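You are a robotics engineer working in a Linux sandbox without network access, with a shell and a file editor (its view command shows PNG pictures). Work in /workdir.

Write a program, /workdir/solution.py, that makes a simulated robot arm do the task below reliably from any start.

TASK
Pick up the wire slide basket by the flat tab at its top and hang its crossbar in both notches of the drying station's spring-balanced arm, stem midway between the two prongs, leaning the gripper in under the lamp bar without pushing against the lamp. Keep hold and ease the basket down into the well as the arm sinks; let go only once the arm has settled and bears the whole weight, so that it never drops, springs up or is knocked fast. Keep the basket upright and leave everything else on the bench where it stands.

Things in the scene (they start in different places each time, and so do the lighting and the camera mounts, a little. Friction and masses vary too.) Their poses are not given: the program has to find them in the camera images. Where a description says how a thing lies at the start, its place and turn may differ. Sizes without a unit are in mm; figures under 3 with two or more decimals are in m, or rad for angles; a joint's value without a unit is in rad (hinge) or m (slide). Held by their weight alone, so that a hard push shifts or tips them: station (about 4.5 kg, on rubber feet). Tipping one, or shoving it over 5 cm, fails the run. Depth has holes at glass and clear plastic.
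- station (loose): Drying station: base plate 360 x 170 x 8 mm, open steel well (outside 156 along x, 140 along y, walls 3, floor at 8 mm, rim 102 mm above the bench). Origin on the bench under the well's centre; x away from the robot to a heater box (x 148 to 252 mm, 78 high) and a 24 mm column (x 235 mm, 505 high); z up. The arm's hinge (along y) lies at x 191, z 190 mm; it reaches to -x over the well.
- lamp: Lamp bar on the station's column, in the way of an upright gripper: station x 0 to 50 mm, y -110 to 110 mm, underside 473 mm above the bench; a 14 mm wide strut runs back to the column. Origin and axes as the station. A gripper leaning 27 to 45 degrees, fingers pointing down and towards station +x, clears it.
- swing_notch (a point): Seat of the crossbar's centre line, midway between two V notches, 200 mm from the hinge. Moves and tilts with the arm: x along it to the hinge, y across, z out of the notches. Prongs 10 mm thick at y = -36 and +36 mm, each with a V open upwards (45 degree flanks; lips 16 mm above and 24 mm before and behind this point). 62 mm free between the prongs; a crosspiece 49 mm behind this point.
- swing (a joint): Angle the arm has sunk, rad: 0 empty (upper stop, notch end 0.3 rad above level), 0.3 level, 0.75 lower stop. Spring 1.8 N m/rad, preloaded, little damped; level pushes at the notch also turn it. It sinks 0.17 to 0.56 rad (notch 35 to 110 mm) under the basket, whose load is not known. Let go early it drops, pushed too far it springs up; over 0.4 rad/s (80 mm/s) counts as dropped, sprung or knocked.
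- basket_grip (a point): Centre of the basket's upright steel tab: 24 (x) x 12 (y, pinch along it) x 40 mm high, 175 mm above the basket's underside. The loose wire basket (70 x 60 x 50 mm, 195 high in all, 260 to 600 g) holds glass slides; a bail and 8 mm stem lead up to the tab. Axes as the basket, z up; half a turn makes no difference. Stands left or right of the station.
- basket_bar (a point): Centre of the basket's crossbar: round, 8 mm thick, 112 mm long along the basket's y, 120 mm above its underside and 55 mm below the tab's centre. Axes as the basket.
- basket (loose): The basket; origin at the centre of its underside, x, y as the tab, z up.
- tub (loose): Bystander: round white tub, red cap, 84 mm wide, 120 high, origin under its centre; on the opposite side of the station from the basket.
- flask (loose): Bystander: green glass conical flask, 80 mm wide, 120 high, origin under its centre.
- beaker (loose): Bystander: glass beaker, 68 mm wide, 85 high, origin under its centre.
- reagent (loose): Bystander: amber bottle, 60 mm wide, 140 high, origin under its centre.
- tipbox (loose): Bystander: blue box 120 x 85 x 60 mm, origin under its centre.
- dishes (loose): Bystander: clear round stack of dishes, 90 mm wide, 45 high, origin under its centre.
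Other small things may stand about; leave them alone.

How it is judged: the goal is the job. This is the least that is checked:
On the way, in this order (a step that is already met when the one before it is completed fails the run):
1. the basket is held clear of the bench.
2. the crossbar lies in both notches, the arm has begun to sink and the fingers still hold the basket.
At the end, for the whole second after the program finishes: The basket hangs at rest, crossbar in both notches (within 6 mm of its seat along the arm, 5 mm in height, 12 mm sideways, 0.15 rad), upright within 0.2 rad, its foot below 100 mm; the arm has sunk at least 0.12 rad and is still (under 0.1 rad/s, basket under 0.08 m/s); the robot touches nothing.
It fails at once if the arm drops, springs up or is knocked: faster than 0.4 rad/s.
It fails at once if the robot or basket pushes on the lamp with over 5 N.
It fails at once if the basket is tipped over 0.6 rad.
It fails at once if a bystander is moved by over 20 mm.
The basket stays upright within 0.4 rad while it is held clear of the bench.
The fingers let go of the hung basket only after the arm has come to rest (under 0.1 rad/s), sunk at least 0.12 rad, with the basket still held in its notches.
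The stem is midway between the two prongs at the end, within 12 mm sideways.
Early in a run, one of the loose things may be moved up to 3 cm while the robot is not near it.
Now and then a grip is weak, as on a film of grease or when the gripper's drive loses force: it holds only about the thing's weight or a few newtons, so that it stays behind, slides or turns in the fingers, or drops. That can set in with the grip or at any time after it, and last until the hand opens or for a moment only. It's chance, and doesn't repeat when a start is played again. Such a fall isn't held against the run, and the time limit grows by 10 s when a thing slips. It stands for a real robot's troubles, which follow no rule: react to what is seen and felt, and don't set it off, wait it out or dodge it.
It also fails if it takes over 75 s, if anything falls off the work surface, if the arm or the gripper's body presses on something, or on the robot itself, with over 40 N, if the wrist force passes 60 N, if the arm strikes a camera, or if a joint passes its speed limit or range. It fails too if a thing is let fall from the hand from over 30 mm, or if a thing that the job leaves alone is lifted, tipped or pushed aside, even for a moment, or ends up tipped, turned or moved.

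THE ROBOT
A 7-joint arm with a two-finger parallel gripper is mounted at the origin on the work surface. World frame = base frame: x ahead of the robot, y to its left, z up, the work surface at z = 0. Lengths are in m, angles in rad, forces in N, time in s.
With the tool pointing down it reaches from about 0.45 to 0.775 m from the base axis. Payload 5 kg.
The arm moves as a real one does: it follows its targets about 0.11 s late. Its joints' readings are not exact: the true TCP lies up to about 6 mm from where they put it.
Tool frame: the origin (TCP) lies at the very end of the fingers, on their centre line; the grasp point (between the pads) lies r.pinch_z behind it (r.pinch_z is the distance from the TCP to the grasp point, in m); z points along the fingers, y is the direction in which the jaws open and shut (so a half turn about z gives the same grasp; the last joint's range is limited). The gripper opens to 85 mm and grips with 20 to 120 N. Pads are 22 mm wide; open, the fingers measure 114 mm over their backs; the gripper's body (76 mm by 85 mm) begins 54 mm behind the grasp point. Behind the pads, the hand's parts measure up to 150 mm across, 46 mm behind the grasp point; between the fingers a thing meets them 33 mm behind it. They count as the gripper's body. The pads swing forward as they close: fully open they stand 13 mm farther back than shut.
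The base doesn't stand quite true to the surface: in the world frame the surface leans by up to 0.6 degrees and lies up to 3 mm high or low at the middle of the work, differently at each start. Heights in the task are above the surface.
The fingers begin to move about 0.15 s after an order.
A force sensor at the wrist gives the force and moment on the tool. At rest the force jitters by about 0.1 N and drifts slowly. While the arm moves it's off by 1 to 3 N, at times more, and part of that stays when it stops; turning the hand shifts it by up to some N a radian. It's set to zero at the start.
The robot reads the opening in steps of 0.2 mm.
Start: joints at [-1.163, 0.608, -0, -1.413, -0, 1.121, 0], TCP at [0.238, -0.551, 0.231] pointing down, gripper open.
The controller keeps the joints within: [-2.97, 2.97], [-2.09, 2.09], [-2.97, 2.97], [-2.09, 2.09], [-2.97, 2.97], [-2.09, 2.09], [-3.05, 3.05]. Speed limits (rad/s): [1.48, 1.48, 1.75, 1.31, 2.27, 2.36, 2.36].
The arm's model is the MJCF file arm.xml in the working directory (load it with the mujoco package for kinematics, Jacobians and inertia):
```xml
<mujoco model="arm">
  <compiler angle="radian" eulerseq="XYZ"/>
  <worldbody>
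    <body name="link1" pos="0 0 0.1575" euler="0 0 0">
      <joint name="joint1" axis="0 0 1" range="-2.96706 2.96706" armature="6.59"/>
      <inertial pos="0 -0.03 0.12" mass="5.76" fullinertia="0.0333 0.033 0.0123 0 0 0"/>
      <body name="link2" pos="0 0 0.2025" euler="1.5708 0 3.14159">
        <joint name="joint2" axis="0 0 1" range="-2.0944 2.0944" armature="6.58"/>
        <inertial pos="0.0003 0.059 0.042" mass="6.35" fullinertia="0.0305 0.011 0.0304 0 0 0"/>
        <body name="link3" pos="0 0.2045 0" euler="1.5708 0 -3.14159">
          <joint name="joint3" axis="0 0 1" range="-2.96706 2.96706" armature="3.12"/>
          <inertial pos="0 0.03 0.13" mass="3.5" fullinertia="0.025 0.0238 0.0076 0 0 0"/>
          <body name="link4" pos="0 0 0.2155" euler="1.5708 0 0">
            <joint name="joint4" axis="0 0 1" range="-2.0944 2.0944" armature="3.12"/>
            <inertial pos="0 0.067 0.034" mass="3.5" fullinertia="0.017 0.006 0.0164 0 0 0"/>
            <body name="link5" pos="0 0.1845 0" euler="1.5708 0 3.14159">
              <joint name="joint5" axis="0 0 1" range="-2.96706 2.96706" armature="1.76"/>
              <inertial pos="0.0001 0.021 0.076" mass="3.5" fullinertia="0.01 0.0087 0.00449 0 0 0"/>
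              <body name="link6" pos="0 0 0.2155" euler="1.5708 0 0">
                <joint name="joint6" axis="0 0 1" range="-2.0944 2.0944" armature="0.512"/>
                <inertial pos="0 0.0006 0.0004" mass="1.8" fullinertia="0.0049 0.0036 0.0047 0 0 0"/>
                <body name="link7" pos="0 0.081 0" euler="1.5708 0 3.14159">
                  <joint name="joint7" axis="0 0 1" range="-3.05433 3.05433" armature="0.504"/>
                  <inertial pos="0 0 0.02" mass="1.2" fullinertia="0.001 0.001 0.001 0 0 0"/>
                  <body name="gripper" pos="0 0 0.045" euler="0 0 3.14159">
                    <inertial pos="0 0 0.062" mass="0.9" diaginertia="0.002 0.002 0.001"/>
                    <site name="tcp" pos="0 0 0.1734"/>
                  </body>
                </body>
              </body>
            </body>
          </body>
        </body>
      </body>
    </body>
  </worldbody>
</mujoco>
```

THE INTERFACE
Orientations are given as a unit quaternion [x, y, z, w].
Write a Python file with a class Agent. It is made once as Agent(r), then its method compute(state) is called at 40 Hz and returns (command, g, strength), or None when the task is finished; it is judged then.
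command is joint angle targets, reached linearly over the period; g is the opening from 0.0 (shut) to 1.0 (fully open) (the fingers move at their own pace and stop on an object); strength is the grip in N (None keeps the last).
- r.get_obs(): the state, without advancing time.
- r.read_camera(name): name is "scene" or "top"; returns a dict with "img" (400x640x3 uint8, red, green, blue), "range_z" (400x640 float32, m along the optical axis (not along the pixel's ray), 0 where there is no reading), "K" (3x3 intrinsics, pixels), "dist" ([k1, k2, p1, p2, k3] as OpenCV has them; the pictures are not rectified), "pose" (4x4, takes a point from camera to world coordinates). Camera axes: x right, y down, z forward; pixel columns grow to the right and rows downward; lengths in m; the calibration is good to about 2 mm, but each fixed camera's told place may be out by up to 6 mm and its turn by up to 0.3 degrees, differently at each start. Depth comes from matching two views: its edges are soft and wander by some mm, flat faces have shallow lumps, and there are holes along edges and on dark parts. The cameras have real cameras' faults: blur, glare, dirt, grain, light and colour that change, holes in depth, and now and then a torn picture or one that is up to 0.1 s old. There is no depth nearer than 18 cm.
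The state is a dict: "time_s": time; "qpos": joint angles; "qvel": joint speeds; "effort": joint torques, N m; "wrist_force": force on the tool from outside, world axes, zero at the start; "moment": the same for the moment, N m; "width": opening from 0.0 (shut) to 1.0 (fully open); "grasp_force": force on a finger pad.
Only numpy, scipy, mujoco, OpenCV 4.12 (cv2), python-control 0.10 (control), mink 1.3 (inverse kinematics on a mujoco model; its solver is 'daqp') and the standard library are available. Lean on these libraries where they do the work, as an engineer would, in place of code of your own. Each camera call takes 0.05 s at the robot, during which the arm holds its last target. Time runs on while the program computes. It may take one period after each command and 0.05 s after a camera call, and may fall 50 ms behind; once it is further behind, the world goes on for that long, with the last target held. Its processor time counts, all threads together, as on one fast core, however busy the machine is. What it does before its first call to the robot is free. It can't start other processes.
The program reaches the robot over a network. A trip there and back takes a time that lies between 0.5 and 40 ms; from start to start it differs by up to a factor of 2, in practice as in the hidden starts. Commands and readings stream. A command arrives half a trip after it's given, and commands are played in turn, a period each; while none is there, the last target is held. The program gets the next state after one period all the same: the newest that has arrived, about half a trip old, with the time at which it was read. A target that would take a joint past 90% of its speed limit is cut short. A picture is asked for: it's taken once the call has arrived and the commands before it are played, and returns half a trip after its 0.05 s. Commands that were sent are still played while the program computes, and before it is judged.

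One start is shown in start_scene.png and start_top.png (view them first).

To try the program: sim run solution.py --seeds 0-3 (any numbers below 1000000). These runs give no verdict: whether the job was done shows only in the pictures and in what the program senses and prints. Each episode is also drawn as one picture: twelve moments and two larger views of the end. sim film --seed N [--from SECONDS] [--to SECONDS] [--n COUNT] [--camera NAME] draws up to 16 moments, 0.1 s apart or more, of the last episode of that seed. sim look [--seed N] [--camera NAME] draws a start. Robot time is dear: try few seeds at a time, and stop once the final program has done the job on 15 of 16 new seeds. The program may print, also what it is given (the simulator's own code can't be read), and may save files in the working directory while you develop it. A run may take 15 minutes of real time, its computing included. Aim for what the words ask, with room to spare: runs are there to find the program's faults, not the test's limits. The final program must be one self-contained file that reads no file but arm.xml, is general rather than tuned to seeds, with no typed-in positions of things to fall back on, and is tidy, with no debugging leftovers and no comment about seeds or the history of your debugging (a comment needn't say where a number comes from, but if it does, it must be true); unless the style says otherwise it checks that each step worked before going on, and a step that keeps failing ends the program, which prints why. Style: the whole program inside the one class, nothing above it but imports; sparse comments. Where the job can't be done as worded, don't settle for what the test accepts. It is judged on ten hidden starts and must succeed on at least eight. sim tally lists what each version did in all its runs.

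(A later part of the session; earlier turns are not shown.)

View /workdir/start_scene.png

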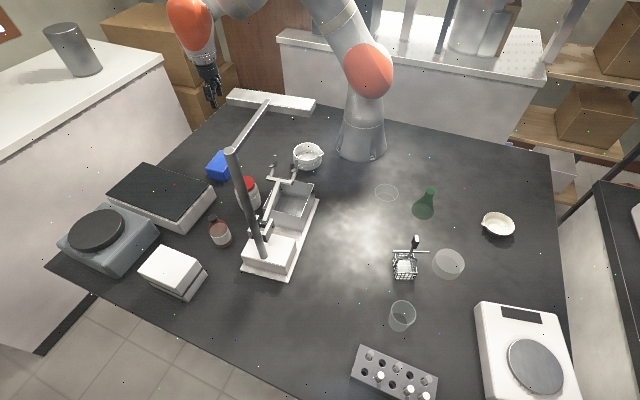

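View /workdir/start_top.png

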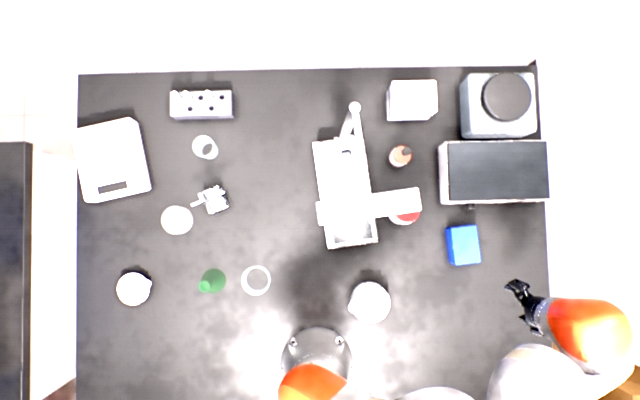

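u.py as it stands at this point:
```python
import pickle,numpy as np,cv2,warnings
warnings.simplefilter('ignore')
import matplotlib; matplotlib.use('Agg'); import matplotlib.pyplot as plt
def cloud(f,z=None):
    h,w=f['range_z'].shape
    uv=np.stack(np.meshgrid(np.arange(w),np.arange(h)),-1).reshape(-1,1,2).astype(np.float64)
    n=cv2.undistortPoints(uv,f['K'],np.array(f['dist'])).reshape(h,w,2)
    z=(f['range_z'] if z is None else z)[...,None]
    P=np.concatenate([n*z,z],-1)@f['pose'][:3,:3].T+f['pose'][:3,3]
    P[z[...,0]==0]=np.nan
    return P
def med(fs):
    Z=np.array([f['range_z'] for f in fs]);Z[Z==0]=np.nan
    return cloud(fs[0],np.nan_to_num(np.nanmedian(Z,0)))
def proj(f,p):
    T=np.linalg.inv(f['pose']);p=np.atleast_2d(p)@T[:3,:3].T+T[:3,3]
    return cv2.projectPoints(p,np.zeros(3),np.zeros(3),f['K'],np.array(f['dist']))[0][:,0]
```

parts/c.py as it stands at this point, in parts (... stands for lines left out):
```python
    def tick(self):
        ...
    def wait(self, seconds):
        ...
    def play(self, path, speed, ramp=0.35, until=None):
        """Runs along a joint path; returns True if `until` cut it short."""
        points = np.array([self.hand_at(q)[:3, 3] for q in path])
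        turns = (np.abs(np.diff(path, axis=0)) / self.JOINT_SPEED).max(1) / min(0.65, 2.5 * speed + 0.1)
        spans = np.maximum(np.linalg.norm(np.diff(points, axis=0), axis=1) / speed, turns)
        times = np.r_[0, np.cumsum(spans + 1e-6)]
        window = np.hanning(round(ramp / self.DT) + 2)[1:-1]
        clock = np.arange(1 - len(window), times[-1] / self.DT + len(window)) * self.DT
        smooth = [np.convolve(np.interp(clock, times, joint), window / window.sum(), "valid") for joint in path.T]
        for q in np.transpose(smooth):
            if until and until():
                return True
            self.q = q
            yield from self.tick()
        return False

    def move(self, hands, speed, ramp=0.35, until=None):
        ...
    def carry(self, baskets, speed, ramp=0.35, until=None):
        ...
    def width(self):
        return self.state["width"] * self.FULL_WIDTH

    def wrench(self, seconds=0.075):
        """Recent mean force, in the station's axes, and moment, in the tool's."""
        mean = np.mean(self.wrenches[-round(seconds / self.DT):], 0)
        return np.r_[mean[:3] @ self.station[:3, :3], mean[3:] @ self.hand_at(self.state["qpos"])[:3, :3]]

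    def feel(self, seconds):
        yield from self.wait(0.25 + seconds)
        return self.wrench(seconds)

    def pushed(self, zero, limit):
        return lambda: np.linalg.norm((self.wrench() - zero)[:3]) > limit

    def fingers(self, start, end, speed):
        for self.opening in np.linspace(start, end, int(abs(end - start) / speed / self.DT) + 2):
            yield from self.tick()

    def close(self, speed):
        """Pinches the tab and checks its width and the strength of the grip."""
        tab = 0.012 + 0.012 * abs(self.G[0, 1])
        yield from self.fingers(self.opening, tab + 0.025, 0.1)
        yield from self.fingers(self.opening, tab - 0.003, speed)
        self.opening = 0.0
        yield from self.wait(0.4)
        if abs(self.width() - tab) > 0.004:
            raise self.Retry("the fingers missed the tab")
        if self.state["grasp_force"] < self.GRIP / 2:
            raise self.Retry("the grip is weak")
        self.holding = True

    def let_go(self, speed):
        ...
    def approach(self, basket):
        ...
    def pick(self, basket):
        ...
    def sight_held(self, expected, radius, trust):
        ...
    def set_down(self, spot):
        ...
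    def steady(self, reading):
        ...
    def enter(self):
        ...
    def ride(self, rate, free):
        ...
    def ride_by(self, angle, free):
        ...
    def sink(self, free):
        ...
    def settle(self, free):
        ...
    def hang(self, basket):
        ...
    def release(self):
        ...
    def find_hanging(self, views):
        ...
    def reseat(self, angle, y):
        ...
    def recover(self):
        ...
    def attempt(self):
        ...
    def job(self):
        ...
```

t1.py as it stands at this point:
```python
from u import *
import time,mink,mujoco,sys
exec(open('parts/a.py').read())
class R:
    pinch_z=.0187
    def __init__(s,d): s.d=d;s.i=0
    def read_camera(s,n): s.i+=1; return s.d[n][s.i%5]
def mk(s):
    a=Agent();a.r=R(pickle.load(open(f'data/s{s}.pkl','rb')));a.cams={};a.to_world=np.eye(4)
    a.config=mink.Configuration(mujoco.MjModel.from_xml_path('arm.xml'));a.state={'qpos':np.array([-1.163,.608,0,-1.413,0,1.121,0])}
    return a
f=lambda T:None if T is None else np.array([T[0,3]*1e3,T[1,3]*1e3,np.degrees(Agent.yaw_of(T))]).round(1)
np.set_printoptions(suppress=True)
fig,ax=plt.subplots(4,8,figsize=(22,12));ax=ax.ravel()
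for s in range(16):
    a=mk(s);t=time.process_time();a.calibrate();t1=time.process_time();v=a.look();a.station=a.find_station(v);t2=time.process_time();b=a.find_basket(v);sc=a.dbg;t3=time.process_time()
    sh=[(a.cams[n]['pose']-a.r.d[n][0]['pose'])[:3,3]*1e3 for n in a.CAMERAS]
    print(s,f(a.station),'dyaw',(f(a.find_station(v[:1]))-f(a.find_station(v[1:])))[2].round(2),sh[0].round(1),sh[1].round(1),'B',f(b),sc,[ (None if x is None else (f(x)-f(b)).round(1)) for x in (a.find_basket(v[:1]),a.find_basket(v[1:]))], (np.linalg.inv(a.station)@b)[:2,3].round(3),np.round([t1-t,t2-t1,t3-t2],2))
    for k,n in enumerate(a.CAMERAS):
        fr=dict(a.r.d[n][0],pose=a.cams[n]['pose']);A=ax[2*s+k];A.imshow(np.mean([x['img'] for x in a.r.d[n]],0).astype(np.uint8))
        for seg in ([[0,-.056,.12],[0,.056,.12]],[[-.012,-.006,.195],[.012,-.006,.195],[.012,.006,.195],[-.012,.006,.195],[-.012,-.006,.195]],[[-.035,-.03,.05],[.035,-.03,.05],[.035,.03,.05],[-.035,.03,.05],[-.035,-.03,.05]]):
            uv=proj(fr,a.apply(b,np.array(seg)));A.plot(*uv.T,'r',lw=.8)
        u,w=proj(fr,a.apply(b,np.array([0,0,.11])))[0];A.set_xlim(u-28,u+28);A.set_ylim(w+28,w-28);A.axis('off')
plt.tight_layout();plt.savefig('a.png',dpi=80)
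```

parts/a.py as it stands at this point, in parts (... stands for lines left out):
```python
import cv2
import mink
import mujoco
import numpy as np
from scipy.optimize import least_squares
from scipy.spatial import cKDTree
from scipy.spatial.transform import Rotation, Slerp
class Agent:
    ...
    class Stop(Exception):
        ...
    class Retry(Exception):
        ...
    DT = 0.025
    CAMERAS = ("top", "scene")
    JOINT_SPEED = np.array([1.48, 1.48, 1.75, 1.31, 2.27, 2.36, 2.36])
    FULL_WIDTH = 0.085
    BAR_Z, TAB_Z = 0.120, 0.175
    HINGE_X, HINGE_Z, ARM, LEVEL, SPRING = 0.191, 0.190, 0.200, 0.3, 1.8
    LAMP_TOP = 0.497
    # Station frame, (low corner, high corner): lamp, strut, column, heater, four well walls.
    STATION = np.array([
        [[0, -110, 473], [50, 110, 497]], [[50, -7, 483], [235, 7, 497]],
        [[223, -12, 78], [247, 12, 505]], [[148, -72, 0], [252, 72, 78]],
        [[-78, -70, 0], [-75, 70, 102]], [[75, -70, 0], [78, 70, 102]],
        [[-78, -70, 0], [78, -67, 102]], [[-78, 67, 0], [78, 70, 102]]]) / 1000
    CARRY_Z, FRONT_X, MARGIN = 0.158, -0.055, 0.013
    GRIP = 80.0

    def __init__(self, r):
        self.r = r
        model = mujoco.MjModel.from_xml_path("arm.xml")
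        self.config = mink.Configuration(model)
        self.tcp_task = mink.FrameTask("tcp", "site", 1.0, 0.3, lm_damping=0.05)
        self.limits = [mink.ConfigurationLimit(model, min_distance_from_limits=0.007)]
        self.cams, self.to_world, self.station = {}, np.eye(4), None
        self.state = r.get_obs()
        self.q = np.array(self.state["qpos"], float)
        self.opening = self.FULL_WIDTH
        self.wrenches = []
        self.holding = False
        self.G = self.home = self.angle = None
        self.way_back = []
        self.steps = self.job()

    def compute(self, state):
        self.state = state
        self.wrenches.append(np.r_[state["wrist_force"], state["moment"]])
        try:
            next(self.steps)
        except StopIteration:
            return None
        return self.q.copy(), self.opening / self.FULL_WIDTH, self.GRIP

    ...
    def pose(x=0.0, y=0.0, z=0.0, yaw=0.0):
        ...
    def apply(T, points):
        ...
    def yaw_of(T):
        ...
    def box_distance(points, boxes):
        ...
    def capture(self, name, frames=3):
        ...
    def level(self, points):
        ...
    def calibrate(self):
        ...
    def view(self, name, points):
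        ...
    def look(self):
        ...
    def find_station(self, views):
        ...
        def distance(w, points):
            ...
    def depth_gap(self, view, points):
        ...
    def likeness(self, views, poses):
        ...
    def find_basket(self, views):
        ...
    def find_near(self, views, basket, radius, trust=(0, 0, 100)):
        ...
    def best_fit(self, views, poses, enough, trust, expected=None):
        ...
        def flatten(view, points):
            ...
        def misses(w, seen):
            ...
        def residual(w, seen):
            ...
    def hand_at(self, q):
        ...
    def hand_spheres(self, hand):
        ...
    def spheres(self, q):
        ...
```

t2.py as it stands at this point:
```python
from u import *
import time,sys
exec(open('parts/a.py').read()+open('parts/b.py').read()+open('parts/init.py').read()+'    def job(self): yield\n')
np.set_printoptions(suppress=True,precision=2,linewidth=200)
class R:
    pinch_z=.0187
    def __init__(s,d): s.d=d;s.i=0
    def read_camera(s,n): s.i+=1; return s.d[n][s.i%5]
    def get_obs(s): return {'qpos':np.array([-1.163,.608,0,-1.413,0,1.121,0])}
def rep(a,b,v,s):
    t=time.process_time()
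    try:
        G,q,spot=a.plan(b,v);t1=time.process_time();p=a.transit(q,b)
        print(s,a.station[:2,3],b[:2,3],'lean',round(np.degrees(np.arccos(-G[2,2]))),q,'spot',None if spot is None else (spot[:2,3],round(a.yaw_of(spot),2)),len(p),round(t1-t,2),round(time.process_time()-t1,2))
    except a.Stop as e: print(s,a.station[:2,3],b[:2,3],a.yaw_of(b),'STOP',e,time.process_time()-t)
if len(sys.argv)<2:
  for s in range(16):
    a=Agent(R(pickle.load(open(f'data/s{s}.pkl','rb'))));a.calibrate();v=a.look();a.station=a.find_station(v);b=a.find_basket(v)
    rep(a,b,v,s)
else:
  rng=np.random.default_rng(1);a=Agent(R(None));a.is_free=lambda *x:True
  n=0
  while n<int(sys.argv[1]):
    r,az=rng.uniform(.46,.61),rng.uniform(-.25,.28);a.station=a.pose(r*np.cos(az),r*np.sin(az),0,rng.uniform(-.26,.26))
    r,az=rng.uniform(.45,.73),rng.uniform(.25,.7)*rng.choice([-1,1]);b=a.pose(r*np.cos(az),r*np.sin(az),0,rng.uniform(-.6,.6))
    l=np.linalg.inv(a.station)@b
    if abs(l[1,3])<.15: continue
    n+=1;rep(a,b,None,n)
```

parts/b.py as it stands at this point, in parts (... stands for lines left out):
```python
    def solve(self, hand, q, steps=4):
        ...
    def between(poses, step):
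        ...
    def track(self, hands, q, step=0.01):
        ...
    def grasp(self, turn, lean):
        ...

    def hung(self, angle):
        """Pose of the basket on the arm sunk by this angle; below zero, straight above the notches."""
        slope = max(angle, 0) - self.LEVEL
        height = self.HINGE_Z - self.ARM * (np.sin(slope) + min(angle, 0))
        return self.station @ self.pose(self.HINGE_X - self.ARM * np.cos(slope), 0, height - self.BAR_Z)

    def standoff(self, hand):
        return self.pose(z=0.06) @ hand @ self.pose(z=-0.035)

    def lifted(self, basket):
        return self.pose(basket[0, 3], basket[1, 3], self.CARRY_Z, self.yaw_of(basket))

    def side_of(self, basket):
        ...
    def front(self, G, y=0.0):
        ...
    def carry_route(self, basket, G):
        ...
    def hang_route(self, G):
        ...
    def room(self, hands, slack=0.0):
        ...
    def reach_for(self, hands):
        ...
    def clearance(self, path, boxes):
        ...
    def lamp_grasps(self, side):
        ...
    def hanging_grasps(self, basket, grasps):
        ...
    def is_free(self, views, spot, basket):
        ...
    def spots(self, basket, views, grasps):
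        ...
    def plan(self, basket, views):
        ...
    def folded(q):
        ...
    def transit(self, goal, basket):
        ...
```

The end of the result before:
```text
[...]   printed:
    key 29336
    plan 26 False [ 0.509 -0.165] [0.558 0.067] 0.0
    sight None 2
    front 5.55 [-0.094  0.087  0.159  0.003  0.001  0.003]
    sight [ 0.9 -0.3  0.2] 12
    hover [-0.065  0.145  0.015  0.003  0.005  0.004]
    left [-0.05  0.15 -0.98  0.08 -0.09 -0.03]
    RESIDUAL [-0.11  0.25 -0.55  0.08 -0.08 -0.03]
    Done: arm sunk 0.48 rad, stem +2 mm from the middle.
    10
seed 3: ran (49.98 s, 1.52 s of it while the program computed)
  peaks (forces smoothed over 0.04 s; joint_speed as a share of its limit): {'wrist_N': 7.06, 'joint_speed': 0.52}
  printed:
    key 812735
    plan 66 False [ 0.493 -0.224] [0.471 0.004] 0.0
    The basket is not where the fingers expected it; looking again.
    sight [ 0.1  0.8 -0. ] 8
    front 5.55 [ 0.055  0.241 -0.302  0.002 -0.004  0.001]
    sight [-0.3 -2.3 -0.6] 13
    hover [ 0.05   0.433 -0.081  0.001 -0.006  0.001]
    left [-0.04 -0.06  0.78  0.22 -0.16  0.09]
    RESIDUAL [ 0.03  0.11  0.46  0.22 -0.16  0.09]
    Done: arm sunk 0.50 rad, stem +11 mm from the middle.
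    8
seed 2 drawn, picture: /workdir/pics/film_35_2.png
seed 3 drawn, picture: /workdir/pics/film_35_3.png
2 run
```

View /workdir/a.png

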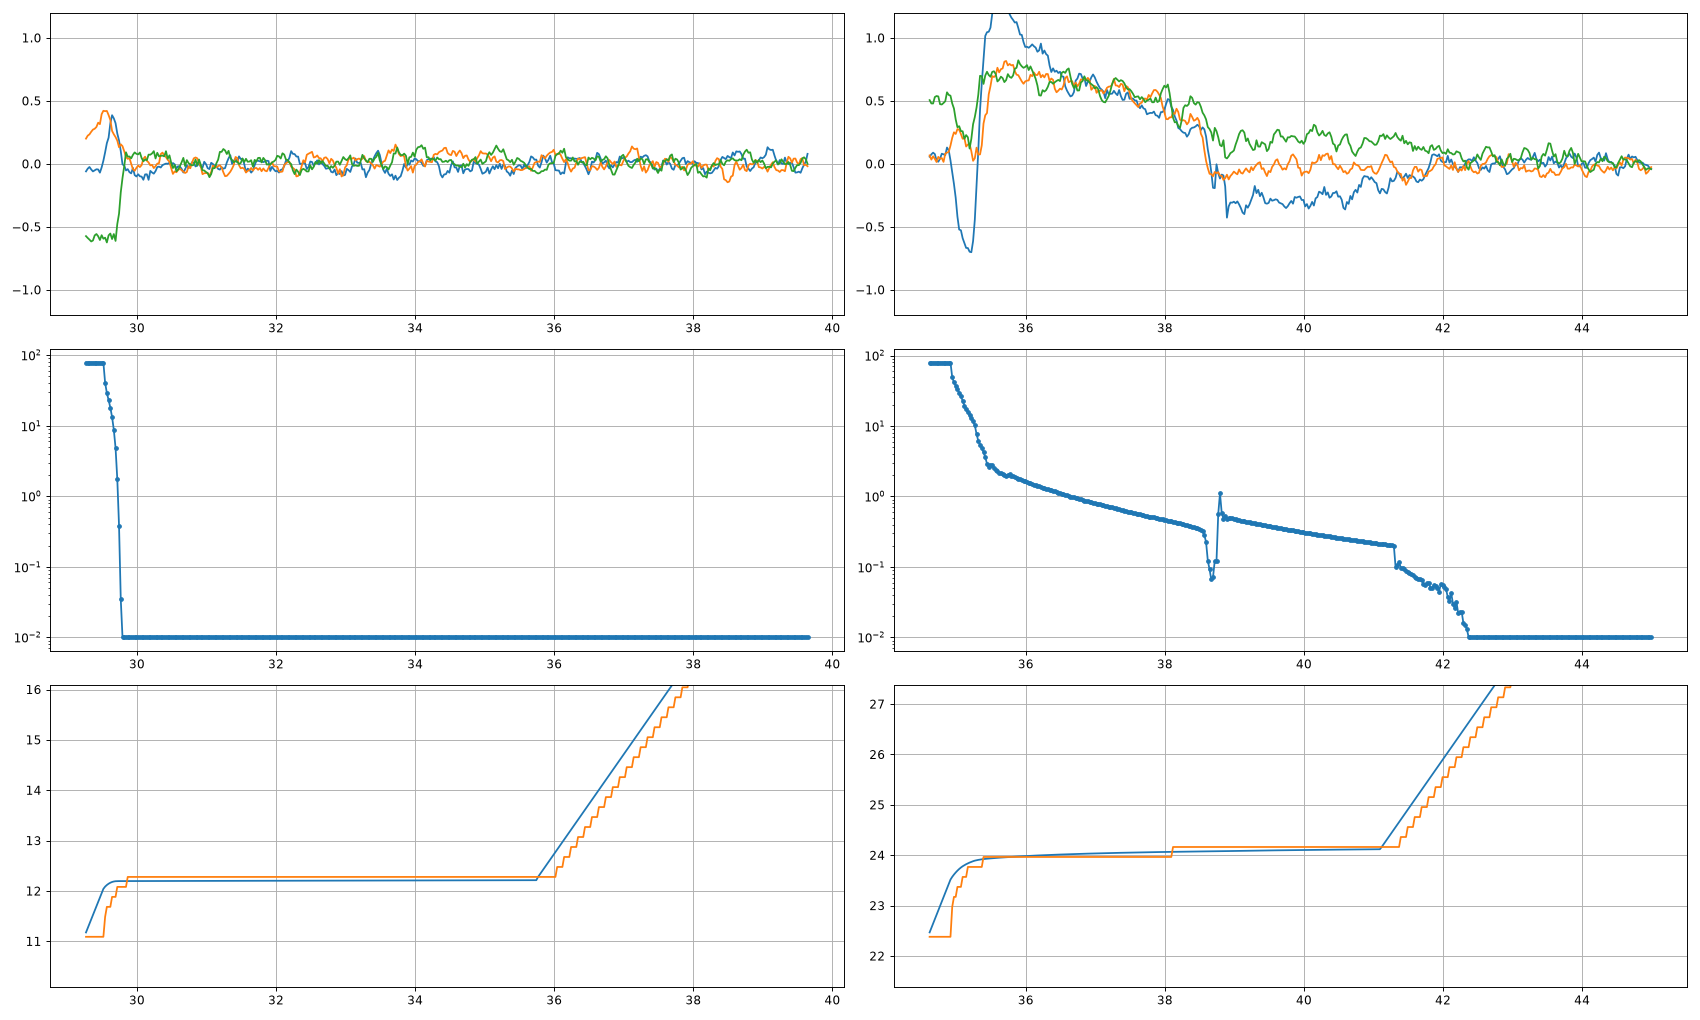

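```bash
cd /workdir; cat > osc.py <<'E'
from u import *
import sys
ks=sys.argv[1:]
fig,ax=plt.subplots(2,len(ks),figsize=(20,9),squeeze=False)
for i,k in enumerate(ks):
    fr,cam,S,B=pickle.load(open(f'data/fr{k}.pkl','rb'))
    ap=lambda T,p:np.array(p)@T[:3,:3].T+T[:3,3]
    pts=ap(B,[[0,y,.12] for y in np.linspace(.02,.056,8)]+[[.05,y,.125] for y in np.linspace(-.01,.04,10)])
    uv=proj(cam,pts);d=(proj(cam,pts+[0,0,.001])-uv).mean(0)
    m=np.zeros((400,640),np.uint8)
    for p in uv: cv2.circle(m,tuple(int(x) for x in p.round()),3,1,-1)
    I=np.array([cv2.GaussianBlur(f[1].mean(2),(0,0),.8) for f in fr]);I/=I[:,m>0].mean(1)[:,None,None];mu=I.mean(0);gy,gx=np.gradient(mu);g=(gx*d[0]+gy*d[1])[m>0]
    z=-((I-mu)[:,m>0]@g)/(g@g);t=np.array([f[0] for f in fr])
    ax[0,i].plot(t,z,'.-');ax[0,i].grid();ax[1,i].imshow(fr[-1][1]);ax[1,i].plot(*uv.T,'r.',ms=2);u,v=uv.mean(0);ax[1,i].set_xlim(u-50,u+50);ax[1,i].set_ylim(v+50,v-50)
plt.tight_layout();plt.savefig('a.png',dpi=80)
E
python osc.py 29336 812735
```

View /workdir/a.png

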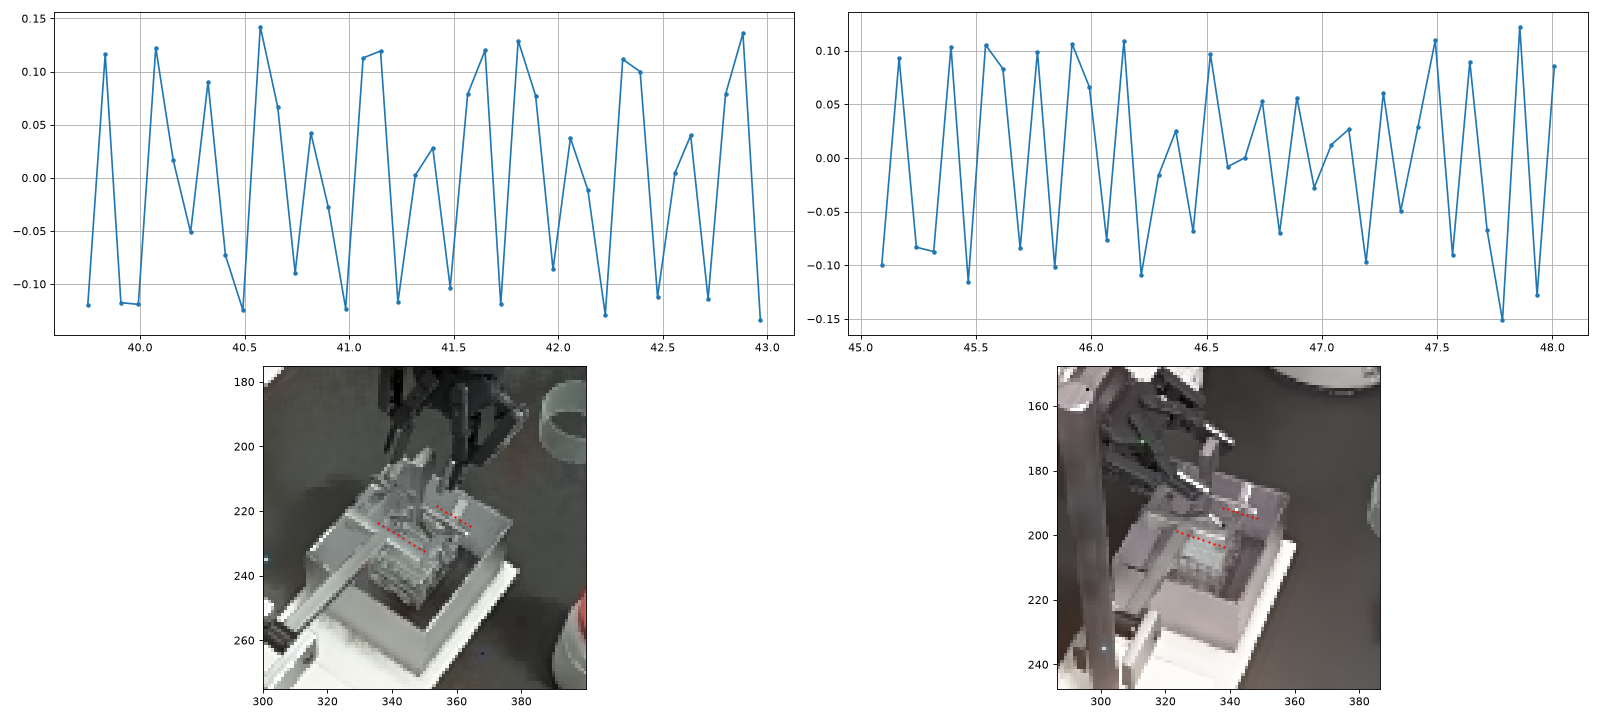

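```bash
cd /workdir; python - <<'E'
s=open('parts/c.py').read()
head=s[:s.index('    def close(')]
head=head.replace('''            if until and until():
                return True
''','''            if until and until():
                # The targets run ahead of the arm: draw them back to where it is.
                for self.q in np.linspace(self.q, self.state["qpos"], 2 + round(speed / 0.02))[1:]:
                    yield from self.tick()
                return True
''')
open('parts/c.py','w').write(head+'''    def tab_width(self):
        return 0.012 + 0.012 * abs(self.G[0, 1])

    def close(self, speed):
        """Pinches the tab and checks its width and the strength of the grip."""
        self.strength = self.FIRM
        yield from self.fingers(self.opening, self.tab_width() + 0.022, 0.1)
        yield from self.fingers(self.opening, self.tab_width() - 0.003, speed)
        self.opening = 0.0
        yield from self.wait(0.4)
        if abs(self.width() - self.tab_width()) > 0.004:
            raise self.Retry("the fingers missed the tab")
        if self.state["grasp_force"] < self.FIRM / 2:
            raise self.Retry("the grip is weak")
        self.holding = True

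    def open_fingers(self):
        self.holding, width = False, self.width()
        yield from self.fingers(max(width, self.opening), width + 0.035, 0.07)
        yield from self.wait(0.2)
        if self.width() < width + 0.02:
            raise self.Stop("the fingers did not open")

    def ease_grip(self):
        """Lets the pad force die away, so that any load left on the hand slides off slowly."""
        stiffness = 100e3 if self.tab_width() < 0.018 else 45e3
        self.holding, self.opening = False, self.width()
        start, loose = self.state["time_s"], 0
        while loose < 8 and self.state["time_s"] < start + 7:
            force = self.state["grasp_force"]
            creep = 2e-6 * np.exp((self.state["time_s"] - start) / 1.3)
            self.opening += (force / stiffness / (0.7 if force > 5 else 1.2) + creep) * self.DT
            loose = loose + 1 if force < 0.03 else 0
            yield
        yield from self.fingers(self.opening, self.opening + 0.001, 0.002)

    # ---- the job ----

    def approach(self, basket):
        """Puts the open fingers round the tab; returns the basket's pose and the empty reading.

        The force sensor's bias depends on the way the arm last moved, so this reading, like
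        the others in the weight balance, is taken at rest after a descent.
        """
        self.opening, doubted = self.FULL_WIDTH, None
        for _ in range(3):
            yield from self.wait(0.2)
            basket = self.find_near(self.look(), basket, 0.04)
            if basket is None:
                raise self.Retry("the basket is no longer where it was")
            hand, zero = basket @ self.G, (yield from self.feel(0.1, 0))
            if self.room([self.standoff(hand), hand, self.lifted(basket) @ self.G], 0.009) < 0.003:
                raise self.Retry("the basket has moved out of this grasp's reach")
            route = [self.standoff(hand), self.pose(z=0.03) @ hand, hand]
            if not (yield from self.move(route, 0.08, 0.4, self.pushed(zero, 5))):
                yield from self.wait(0.15)
                seen = self.find_near(self.look(), basket, 0.036)
                confirmed = doubted is not None and np.linalg.norm((doubted - basket)[:3, 3]) < 0.004
                if seen is None or confirmed or np.linalg.norm((seen - basket)[:3, 3]) < 0.006:
                    self.opening = self.tab_width() + 0.04
                    empty = yield from self.feel(0.6, 0.1)
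                    print('tare', (empty - zero).round(3))  # DEV
                    if np.linalg.norm((empty - zero)[3:]) < 0.06:
                        return basket, empty
                doubted = basket
            print("The basket is not where the fingers expected it; looking again.")
            self.opening = self.FULL_WIDTH
            yield from self.move([self.standoff(self.hand_at(self.q))], 0.15)
        raise self.Retry("the fingers could not be put round the tab")

    def weigh(self):
        """Lifts the basket just clear of the bench, weighs it and sights it."""
        low = self.pose(z=0.02) @ self.home
        yield from self.carry([self.pose(z=0.045) @ self.home], 0.08)
        yield from self.carry([low], 0.05, 0.3)
        self.loaded = yield from self.feel(0.6)
        self.weight = (self.empty - self.loaded)[2]
        print('WEIGH', round(self.weight, 3), (self.loaded - self.empty)[3:].round(4), round(np.arccos(-self.G[2, 2]), 4))  # DEV
        if not 2.0 < self.weight < 6.6:
            raise self.Retry(f"a weight of {self.weight:.1f} N is not the basket's")
        self.sight_held(low, 0.024, (1, 1, 100))

    def sight_held(self, expected, radius, trust):
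        """Corrects the grasp by where the cameras see the held basket."""
        seen = self.find_near(self.look(), expected, radius, trust)
        print('sight', None if seen is None else ((np.linalg.inv(expected) @ seen)[:3, 3] * 1e3).round(1), self.dbg)  # DEV
        if seen is None:
            return
        offset = (np.linalg.inv(expected) @ seen)[:3, 3]
        # Across the jaws the offset is only the error between arm and cameras.
        if np.linalg.norm(np.cross(offset, self.G[:3, 1])) > 0.009:
            raise self.Retry("the tab has shifted between the pads")
        self.G = self.pose(*-offset) @ self.G

    def set_down(self, creep):
        """Lowers the basket, slowly over the last stretch, until the bench bears it; then lets go."""
        low = self.pose(z=creep) @ self.home
        if self.hand_at(self.q)[2, 3] > (low @ self.G)[2, 3]:
            yield from self.carry([low], 0.15, 0.4)
        self.strength = self.LIGHT
        zero = yield from self.feel(0.1, 0.2)
        if (self.empty - zero)[2] > 1.5:
            landed = yield from self.carry([self.pose(z=-0.01) @ self.home], 0.01, 0.15,
                                           lambda: (self.wrench(0.05) - zero)[2] > 1.2)
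            if not landed and (self.empty - self.wrench())[2] > 1.5:
                raise self.Stop("the basket did not touch down")
        yield from self.open_fingers()
        self.opening = self.FULL_WIDTH
        yield from self.move([self.standoff(self.hand_at(self.q))], 0.15)

    def shift_to(self, spot):
        """Stands the basket at a spot from which it can be gripped for hanging."""
        height = 0.03 if np.linalg.norm((spot - self.home)[:3, 3]) < 0.035 else self.CARRY_Z
        up = [self.pose(z=height) @ T for T in (self.home, spot)]
        self.way_back = [(up[:1], 0.18)]
        yield from self.carry(up, 0.2, 0.4)
        self.home, self.way_back = spot, []
        yield from self.set_down(0.012)

    def check_load(self, reading):
        if np.linalg.norm((reading - self.loaded)[3:]) > 0.07:
            raise self.Retry("the basket has turned or slid in the fingers")

    def bar_at(self, x, z):
        return self.station @ self.pose(x, 0, z - self.BAR_Z)

    def enter(self):
        """Threads the crossbar over the lips while the bail passes under the prongs.

        The gap for this is about 12 mm high, so other heights are tried after a touch.
        Returns the reading just above the notches.
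        """
        for lift in (0.0, 0.006, -0.006, 0.012):
            before, past, over, hover = (self.bar_at(x, z + lift) for x, z in (
                (-0.031, 0.278), (-0.013, 0.277), (-0.002, 0.272), (-0.002, 0.264)))
            zero, out = self.wrench(0.2), [self.bar_at(-0.04, 0.278 + lift)]
            touched = ((yield from self.carry([before], 0.05, until=self.pushed(zero, 3)))
                       or (yield from self.carry([past], 0.011, 0.15, self.pushed(zero, 1.8))))
            if not touched:
                out.insert(0, past)
                if not (yield from self.carry([over, hover], 0.02, 0.2, self.pushed(zero, 1.8))):
                    reading = yield from self.feel(0.6)
                    print('hover', (reading - self.loaded).round(3))  # DEV
                    if np.linalg.norm((reading - self.loaded)[3:]) < 0.09:
                        self.G = self.pose(z=lift) @ self.G
                        return reading
            print("The basket touched a prong; backing out.")
            yield from self.carry(out, 0.018, 0.2)
            self.check_load((yield from self.feel(0.2)))
        raise self.Retry("no way in between the prongs")

    def riding(self):
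        """Pose of the basket on the arm, with the give (x, y, roll, yaw) about its crossbar."""
        give = self.pose(*self.give[:2], self.BAR_Z)
        give[:3, :3] = Rotation.from_euler("xz", self.give[2:]).as_matrix()
        return self.hung(self.angle) @ give @ self.pose(z=-self.BAR_Z)

    def load_at_bar(self, free, seconds):
        """Force on the hand, and moment about the crossbar's centre, in the station's axes."""
        force, moment = np.split(self.wrench(seconds) - free, 2)
        lever = (0, 0, self.BAR_Z) - self.apply(self.G, np.array([0, 0, -self.SENSOR]))
        return force, self.G[:3, :3] @ moment - np.cross(lever, force)

    def ride(self, rate, free):
        """One period of following the arm's arc, giving way so that the crossbar finds its seat."""
        force, moment = self.load_at_bar(free, 0.125)
        if np.linalg.norm(force[:2]) > 8 or force[2] > 3 or self.angle > 0.68 or np.abs(self.give[:2]).max() > 0.016:
            raise self.Retry("the basket is not riding on the arm as it should")
        push, slack = np.r_[force[:2], moment[::2]], np.array([0.1, 0.15, 0.04, 0.03])
        limit = np.array([0.003, 0.002, 0.015, 0.02])
        self.give += np.clip((push - np.clip(push, -slack, slack)) * (0.0012, 0.0005, 0.05, 0.08), -limit, limit) * self.DT
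        self.angle += rate * self.DT
        q = self.solve(self.riding() @ self.G, self.q)
        if q is None:
            raise self.Retry("the sinking arm is out of reach")
        self.q = q
        yield from self.tick()

    def sink(self, free):
        """Lowers the basket until the wrist reads nearly what an empty hand would."""
        rate = 0.0
        while (borne := (free - self.wrench(0.3))[2]) > 0.2:
            wanted = min(0.08 if self.angle < 0.03 else 0.16, 1.3 * borne * self.ARM / self.SPRING)
            rate = min(wanted, rate + 0.3 * self.DT)
            yield from self.ride(rate, free)

    def settle(self, free):
        """Trims the height until the arm is at rest and bears the whole weight."""
        for tolerance in (0.12, 0.15, 0.2, 0.25, 0.3):
            for _ in range(34):
                yield from self.ride(0.0, free)
            force, moment = self.load_at_bar(free, 0.6)
            print('left', force.round(2), moment.round(3), round(self.angle, 3), (self.give * 1e3).round(1))  # DEV
            if abs(force[2]) < tolerance and np.abs(force[:2]).max() < 3 * tolerance:
                break
            step = -0.8 * force[2] * self.ARM / self.SPRING
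            window = np.hanning(int(abs(step) / 0.06 / self.DT) + 10)
            for share in window / window.sum():
                yield from self.ride(step * share / self.DT, free)
        else:
            raise self.Retry("the arm did not take over the weight")
        if self.angle < 0.08 or np.linalg.norm(moment) > 0.2:
            raise self.Retry("the crossbar is not lying in both notches")

    def release(self):
        before = self.wrench(0.6)  # DEV
        yield from self.ease_grip()
        yield from self.open_fingers()
        print('RESIDUAL', (before - self.wrench(0.6)).round(2), self.state['time_s'])  # DEV
        yield from self.move([self.standoff(self.hand_at(self.q), 0.035)], 0.07)
        yield from self.wait(float(np.clip(70 - self.state["time_s"], 0.2, 2.0)))

    def hang(self):
        route = self.carry_route(self.home, self.G)
        if self.room([T @ self.G for T in route + self.hang_route(self.G)], 0.009) < 0.002:
            raise self.Retry("things have moved and this grasp has no room left")
        self.way_back = [(route[-2:0:-1], 0.18)]
        yield from self.carry(route[1:], 0.2, 0.6)
        self.check_load((yield from self.feel(0.2)))
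        self.sight_held(route[-1], 0.02, (4, 2, 4))
        self.way_back.append(([self.front(self.G)], 0.04))
        hover = yield from self.enter()
        self.angle, self.give = -0.075, np.array([-0.002, 0, 0, 0])
        free = np.r_[hover[:2], hover[2] + self.weight, (hover - self.loaded + self.empty)[3:]]
        yield from self.sink(free)
        yield from self.settle(free)
        yield from self.release()

    def find_hanging(self, views):
        """(arm angle, sideways offset) of the basket hanging in the notches, or None."""
        poses = np.array([self.hung(a) @ self.pose(y=y) for a in np.arange(0.08, 0.66, 0.015)
                          for y in np.arange(-0.024, 0.025, 0.004)])
        seen = self.best_fit(views, poses, 7, (0, 0, 0))
        if seen is None:
            return None
        # Sighted obliquely, x and z trade off; the arm's arc settles which is which.
        for _ in range(2):
            _, y, z = self.apply(np.linalg.inv(self.station), seen[:3, 3])
            angle = self.LEVEL + np.arcsin((self.HINGE_Z - self.BAR_Z - z) / self.ARM)
            seen = self.best_fit(views, np.array([self.hung(angle) @ self.pose(y=y)]), -np.inf, (10, 0, 0))
        return angle, y

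    def reseat(self, angle, y):
        """Takes hold of a basket that fell into the notches, to centre and settle it."""
        hand = self.hung(angle) @ self.pose(y=y) @ self.G
        self.angle, self.give = angle, np.zeros(4)
        yield from self.move([self.standoff(hand, 0.035), self.pose(z=0.02) @ hand, hand], 0.05)
        self.opening = self.tab_width() + 0.04
        free = yield from self.feel(0.6)
        yield from self.close(0.012)
        yield from self.carry([self.hung(angle)], 0.005)
        yield from self.settle(free)
        yield from self.release()

    def retrace(self, keep=0):
        while len(self.way_back) > keep:
            poses, speed = self.way_back.pop()
            yield from self.carry(poses, speed, 0.5)

    def recover(self):
        """Backs out the way it came and, if it still has the basket, sets it down again."""
        on_arm = self.angle is not None
        if self.holding:
            if on_arm:
                arc = [self.hung(a) @ self.pose(*self.give[:2]) for a in np.arange(self.angle, -0.1, -0.05)]
                yield from self.carry(arc + [self.bar_at(-0.013, 0.277)], 0.025)
            self.angle = None
            yield from self.retrace()
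            yield from self.set_down(0.03)
        elif self.G is not None:
            self.opening = self.FULL_WIDTH
            yield from self.wait(0.6)
            hand = self.hand_at(self.q)
            if hand[2, 3] < (0.29 if on_arm else 0.22):
                yield from self.move([self.standoff(hand, 0.035 if on_arm else 0.06)], 0.08)
            self.angle = None
            if len(self.way_back) > 1:
                yield from self.carry([self.front(self.G)], 0.08)
                yield from self.wait(2.0)

    def search(self):
        """Finds the basket on the bench, drawing the arm out of the way if it must."""
        yield from self.retrace()
        for last in (False, True):
            yield from self.wait(0.15)
            views = self.look()
            basket = self.find_basket(views)
            if basket is not None:
                return basket, views
            if not last:
                yield from self.play(np.linspace(self.q, self.folded(self.q), 30), 0.5, 0.5)
        raise self.Stop("no upright basket is to be seen on the bench")

    def attempt(self):
        """One go at the job; returns True once the basket hangs."""
        if self.station is None:
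            self.calibrate()
        hanging = self.find_hanging(self.look()) if len(self.way_back) > 1 else None
        if hanging:
            yield from self.reseat(*hanging)
            return True
        basket, views = yield from self.search()
        self.G, start, spot = self.plan(basket, views)
        print('plan', round(np.degrees(np.arccos(-self.G[2, 2]))), spot is not None, basket[:2, 3].round(3), self.station[:2, 3].round(3), self.state['time_s'])  # DEV
        yield from self.play(self.transit(start, basket), 0.6, 0.5)
        self.home, self.empty = yield from self.approach(basket)
        yield from self.close(0.04)
        if spot is not None:
            yield from self.shift_to(spot)
            return False
        yield from self.weigh()
        yield from self.hang()
        return True

    def job(self):
        failed = False
        try:
            for _ in range(8):
                try:
                    if failed:
                        yield from self.recover()
                    failed = False
                    if (yield from self.attempt()):
                        break
                except self.Retry as reason:
                    print(f"{self.state['time_s']:.1f} s: {reason}; trying again.")
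                    failed = True
            else:
                raise self.Stop("too many attempts failed")
            hanging = self.find_hanging(self.look())
            if hanging:
                print(f"Done: arm sunk {hanging[0]:.2f} rad, stem {1000 * hanging[1]:+.0f} mm from the middle.")
            else:
                print("Let go with the arm bearing the weight, but the cameras cannot confirm it.")
        except self.Stop as reason:
            print(f"Giving up: {reason}.")
''')
s=open('parts/c.py').read()
s=s.replace('''    def feel(self, seconds):
        yield from self.wait(0.25 + seconds)''','''    def feel(self, seconds, pause=0.25):
        yield from self.wait(pause + seconds)''')
open('parts/c.py','w').write(s)
s=open('parts/a.py').read()
s=s.replace("    GRIP = 80.0\n","    FIRM, LIGHT = 80.0, 20.0\n    SENSOR = 0.2184\n").replace("self.FULL_WIDTH, self.GRIP","self.FULL_WIDTH, self.strength").replace("        self.opening = self.FULL_WIDTH\n","        self.opening, self.strength = self.FULL_WIDTH, self.FIRM\n")
open('parts/a.py','w').write(s)
s=open('parts/b.py').read()
s=s.replace("def standoff(self, hand):\n        return self.pose(z=0.06)","def standoff(self, hand, up=0.06):\n        return self.pose(z=up)")
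open('parts/b.py','w').write(s)
E
cat parts/{a,b,c,log}.py > dev.py; sim run dev.py --seeds 4,6,11,13,14,15
```

```text
seed 4: ran (41.82 s, 2.05 s of it while the program computed)
  peaks (forces smoothed over 0.04 s; joint_speed as a share of its limit): {'wrist_N': 5.95, 'joint_speed': 0.58}
  printed:
    key 712935
    plan 24 False [ 0.499 -0.224] [ 0.53  -0.006] 1.1083
    The basket is not where the fingers expected it; looking again.
    tare [-0.1   -0.109  0.546 -0.005 -0.003 -0.004]
    WEIGH 4.529 [-0.0053 -0.3785  0.0008] 0.4276
    sight [ 0.1 -0.2 -0. ] 4
    sight [ 1.4 -1.1 -0.5] 10
    hover [-0.421  0.034  0.067  0.009 -0.007  0.003]
    left [-0.08  0.32 -0.08] [0.    0.006 0.023] 0.387 [ 1.8  0.1 -0.8  0.7]
    RESIDUAL [-0.14  0.22  0.18  0.09 -0.03 -0.02] 36.4083
    Done: arm sunk 0.39 rad, stem +1 mm from the middle.
seed 6: ran (52.19 s, 2.58 s of it while the program computed)
  peaks (forces smoothed over 0.04 s; joint_speed as a share of its limit): {'wrist_N': 7.06, 'joint_speed': 0.65}
  printed:
    key 161820
    plan 66 False [0.547 0.237] [0.48  0.062] 0.975
    tare [ 0.064  0.005  0.001 -0.005  0.001 -0.002]
    12.3 s: the grip is weak; trying again.
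    plan 66 False [0.531 0.227] [0.48  0.062] 14.4083
    tare [-0.026 -0.043  0.433 -0.005 -0.009  0.012]
    WEIGH 5.761 [5.600e-03 9.988e-01 7.000e-04] 1.1519
    sight [ 1.6 -0.4 -0. ] 5
    sight [ 0.5  0.7 -1.2] 10
    hover [-0.266  0.149  0.027 -0.     0.001 -0.002]
    left [-0.08 -0.04 -0.01] [ 0.018  0.037 -0.023] 0.53 [  0.8   0.1  -3.4 -22.2]
    RESIDUAL [-0.38 -0.08  0.32  0.06 -0.01 -0.01] 46.9917
    Done: arm sunk 0.51 rad, stem +1 mm from the middle.
seed 11: ran (54.76 s, 1.92 s of it while the program computed)
  peaks (forces smoothed over 0.04 s; joint_speed as a share of its limit): {'wrist_N': 42.22, 'joint_speed': 0.65}
  printed:
    key 468718
    plan 15 True [0.392 0.231] [0.544 0.095] 1.05
    tare [-0.035 -0.114 -0.149 -0.     0.004  0.002]
    plan 28 False [0.388 0.223] [0.544 0.095] 16.1083
    tare [-0.102  0.041 -0.107  0.002 -0.002 -0.001]
    WEIGH 5.593 [-0.0097  0.5339  0.0032] 0.48
    sight [-0.4 -6.   0. ] 9
    sight [-0.9  2.3  0.7] 11
    hover [-0.583 -0.925  0.074  0.006 -0.016 -0.002]
    left [ 0.02 -0.32  0.06] [ 0.032 -0.009  0.004] 0.482 [ 0.9 -0.  -0.3 -0. ]
    RESIDUAL [ 0.16 -0.09  0.06  0.05 -0.03  0.  ] 49.2917
    Done: arm sunk 0.48 rad, stem -3 mm from the middle.
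seed 13: ran (55.06 s, 2.33 s of it while the program computed)
  peaks (forces smoothed over 0.04 s; joint_speed as a share of its limit): {'wrist_N': 14.8, 'joint_speed': 0.65}
  printed:
    key 85273
    plan 15 True [ 0.685 -0.203] [0.586 0.036] 1.3083
    tare [ 0.14   0.312  0.214 -0.003 -0.006  0.01 ]
    plan 34 False [ 0.679 -0.201] [0.6   0.015] 16.3583
    tare [ 0.216 -0.173  0.168  0.002 -0.008 -0.002]
    WEIGH 4.382 [ 0.0009 -0.4866 -0.0024] 0.5847
    sight None 2
    sight [ 2.5  1.  -1.3] 8
    hover [-0.108  0.161 -0.221  0.004  0.006  0.009]
    left [-0.1   0.37 -0.06] [0.038 0.028 0.029] 0.361 [ 2.   0.  -0.8 11.5]
    left [-0.06  0.24 -0.1 ] [0.035 0.012 0.027] 0.367 [ 2.   0.  -0.6 11.7]
    RESIDUAL [-0.13  0.34 -0.31  0.11 -0.03  0.01] 49.5833
    Done: arm sunk 0.38 rad, stem +1 mm from the middle.
seed 14: ran (59.29 s, 2.18 s of it while the program computed)
  peaks (forces smoothed over 0.04 s; joint_speed as a share of its limit): {'wrist_N': 12.95, 'joint_speed': 0.65}
  printed:
    key 945959
    plan 15 True [0.626 0.338] [ 0.522 -0.098] 0.95
    tare [-0.215  0.313  0.112  0.004  0.005 -0.004]
    plan 66 False [0.626 0.341] [ 0.508 -0.093] 16.2917
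    tare [-0.043  0.076  0.12   0.003 -0.01   0.   ]
    WEIGH 5.261 [-9.000e-04 -9.461e-01  1.100e-03] 1.1519
    sight [-0.8 -0.7 -0. ] 8
    sight [-0.8 -1.1  0.3] 12
    hover [-0.429 -0.135  0.22   0.006 -0.003 -0.006]
    left [0.11 0.37 0.11] [ 0.018 -0.005  0.04 ] 0.493 [ 0.   0.2 -7.2 19.9]
    left [ 0.08 -0.19  0.06] [0.051 0.003 0.022] 0.483 [ 0.   0.1 -6.8 20.2]
    RESIDUAL [ 0.09 -0.35  0.5   0.05 -0.01 -0.  ] 53.95
    Done: arm sunk 0.45 rad, stem +1 mm from the middle.
seed 15: ran (54.53 s, 2.19 s of it while the program computed)
  peaks (forces smoothed over 0.04 s; joint_speed as a share of its limit): {'wrist_N': 19.75, 'joint_speed': 0.65}
  printed:
    key 389388
    plan 30 True [0.536 0.233] [0.491 0.083] 0.875
    tare [ 0.294  0.252  0.096 -0.002 -0.014  0.005]
    plan 66 False [0.458 0.297] [0.491 0.083] 18.1083
    tare [ 0.071  0.142 -0.014  0.003  0.003  0.004]
    WEIGH 3.203 [-0.0014  0.6305  0.0013] 1.1519
    sight [-2.7 -1.  -0. ] 9
    sight [ 1.1 -1.6 -0.3] 9
    hover [-0.301  0.39   0.001  0.016 -0.006  0.016]
    left [-0.04  0.24 -0.  ] [0.068 0.036 0.03 ] 0.242 [ 0.7 -0.   3.2  3.8]
    RESIDUAL [-0.33  0.15 -0.11 -0.01  0.1  -0.05] 49.2833
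    Done: arm sunk 0.26 rad, stem +0 mm from the middle.
seed 4 drawn, picture: /workdir/pics/film_41_4.png
seed 6 drawn, picture: /workdir/pics/film_41_6.png
seed 11 drawn, picture: /workdir/pics/film_41_11.png
seed 13 drawn, picture: /workdir/pics/film_41_13.png
seed 14 drawn, picture: /workdir/pics/film_41_14.png
seed 15 drawn, picture: /workdir/pics/film_41_15.png
6 run
```

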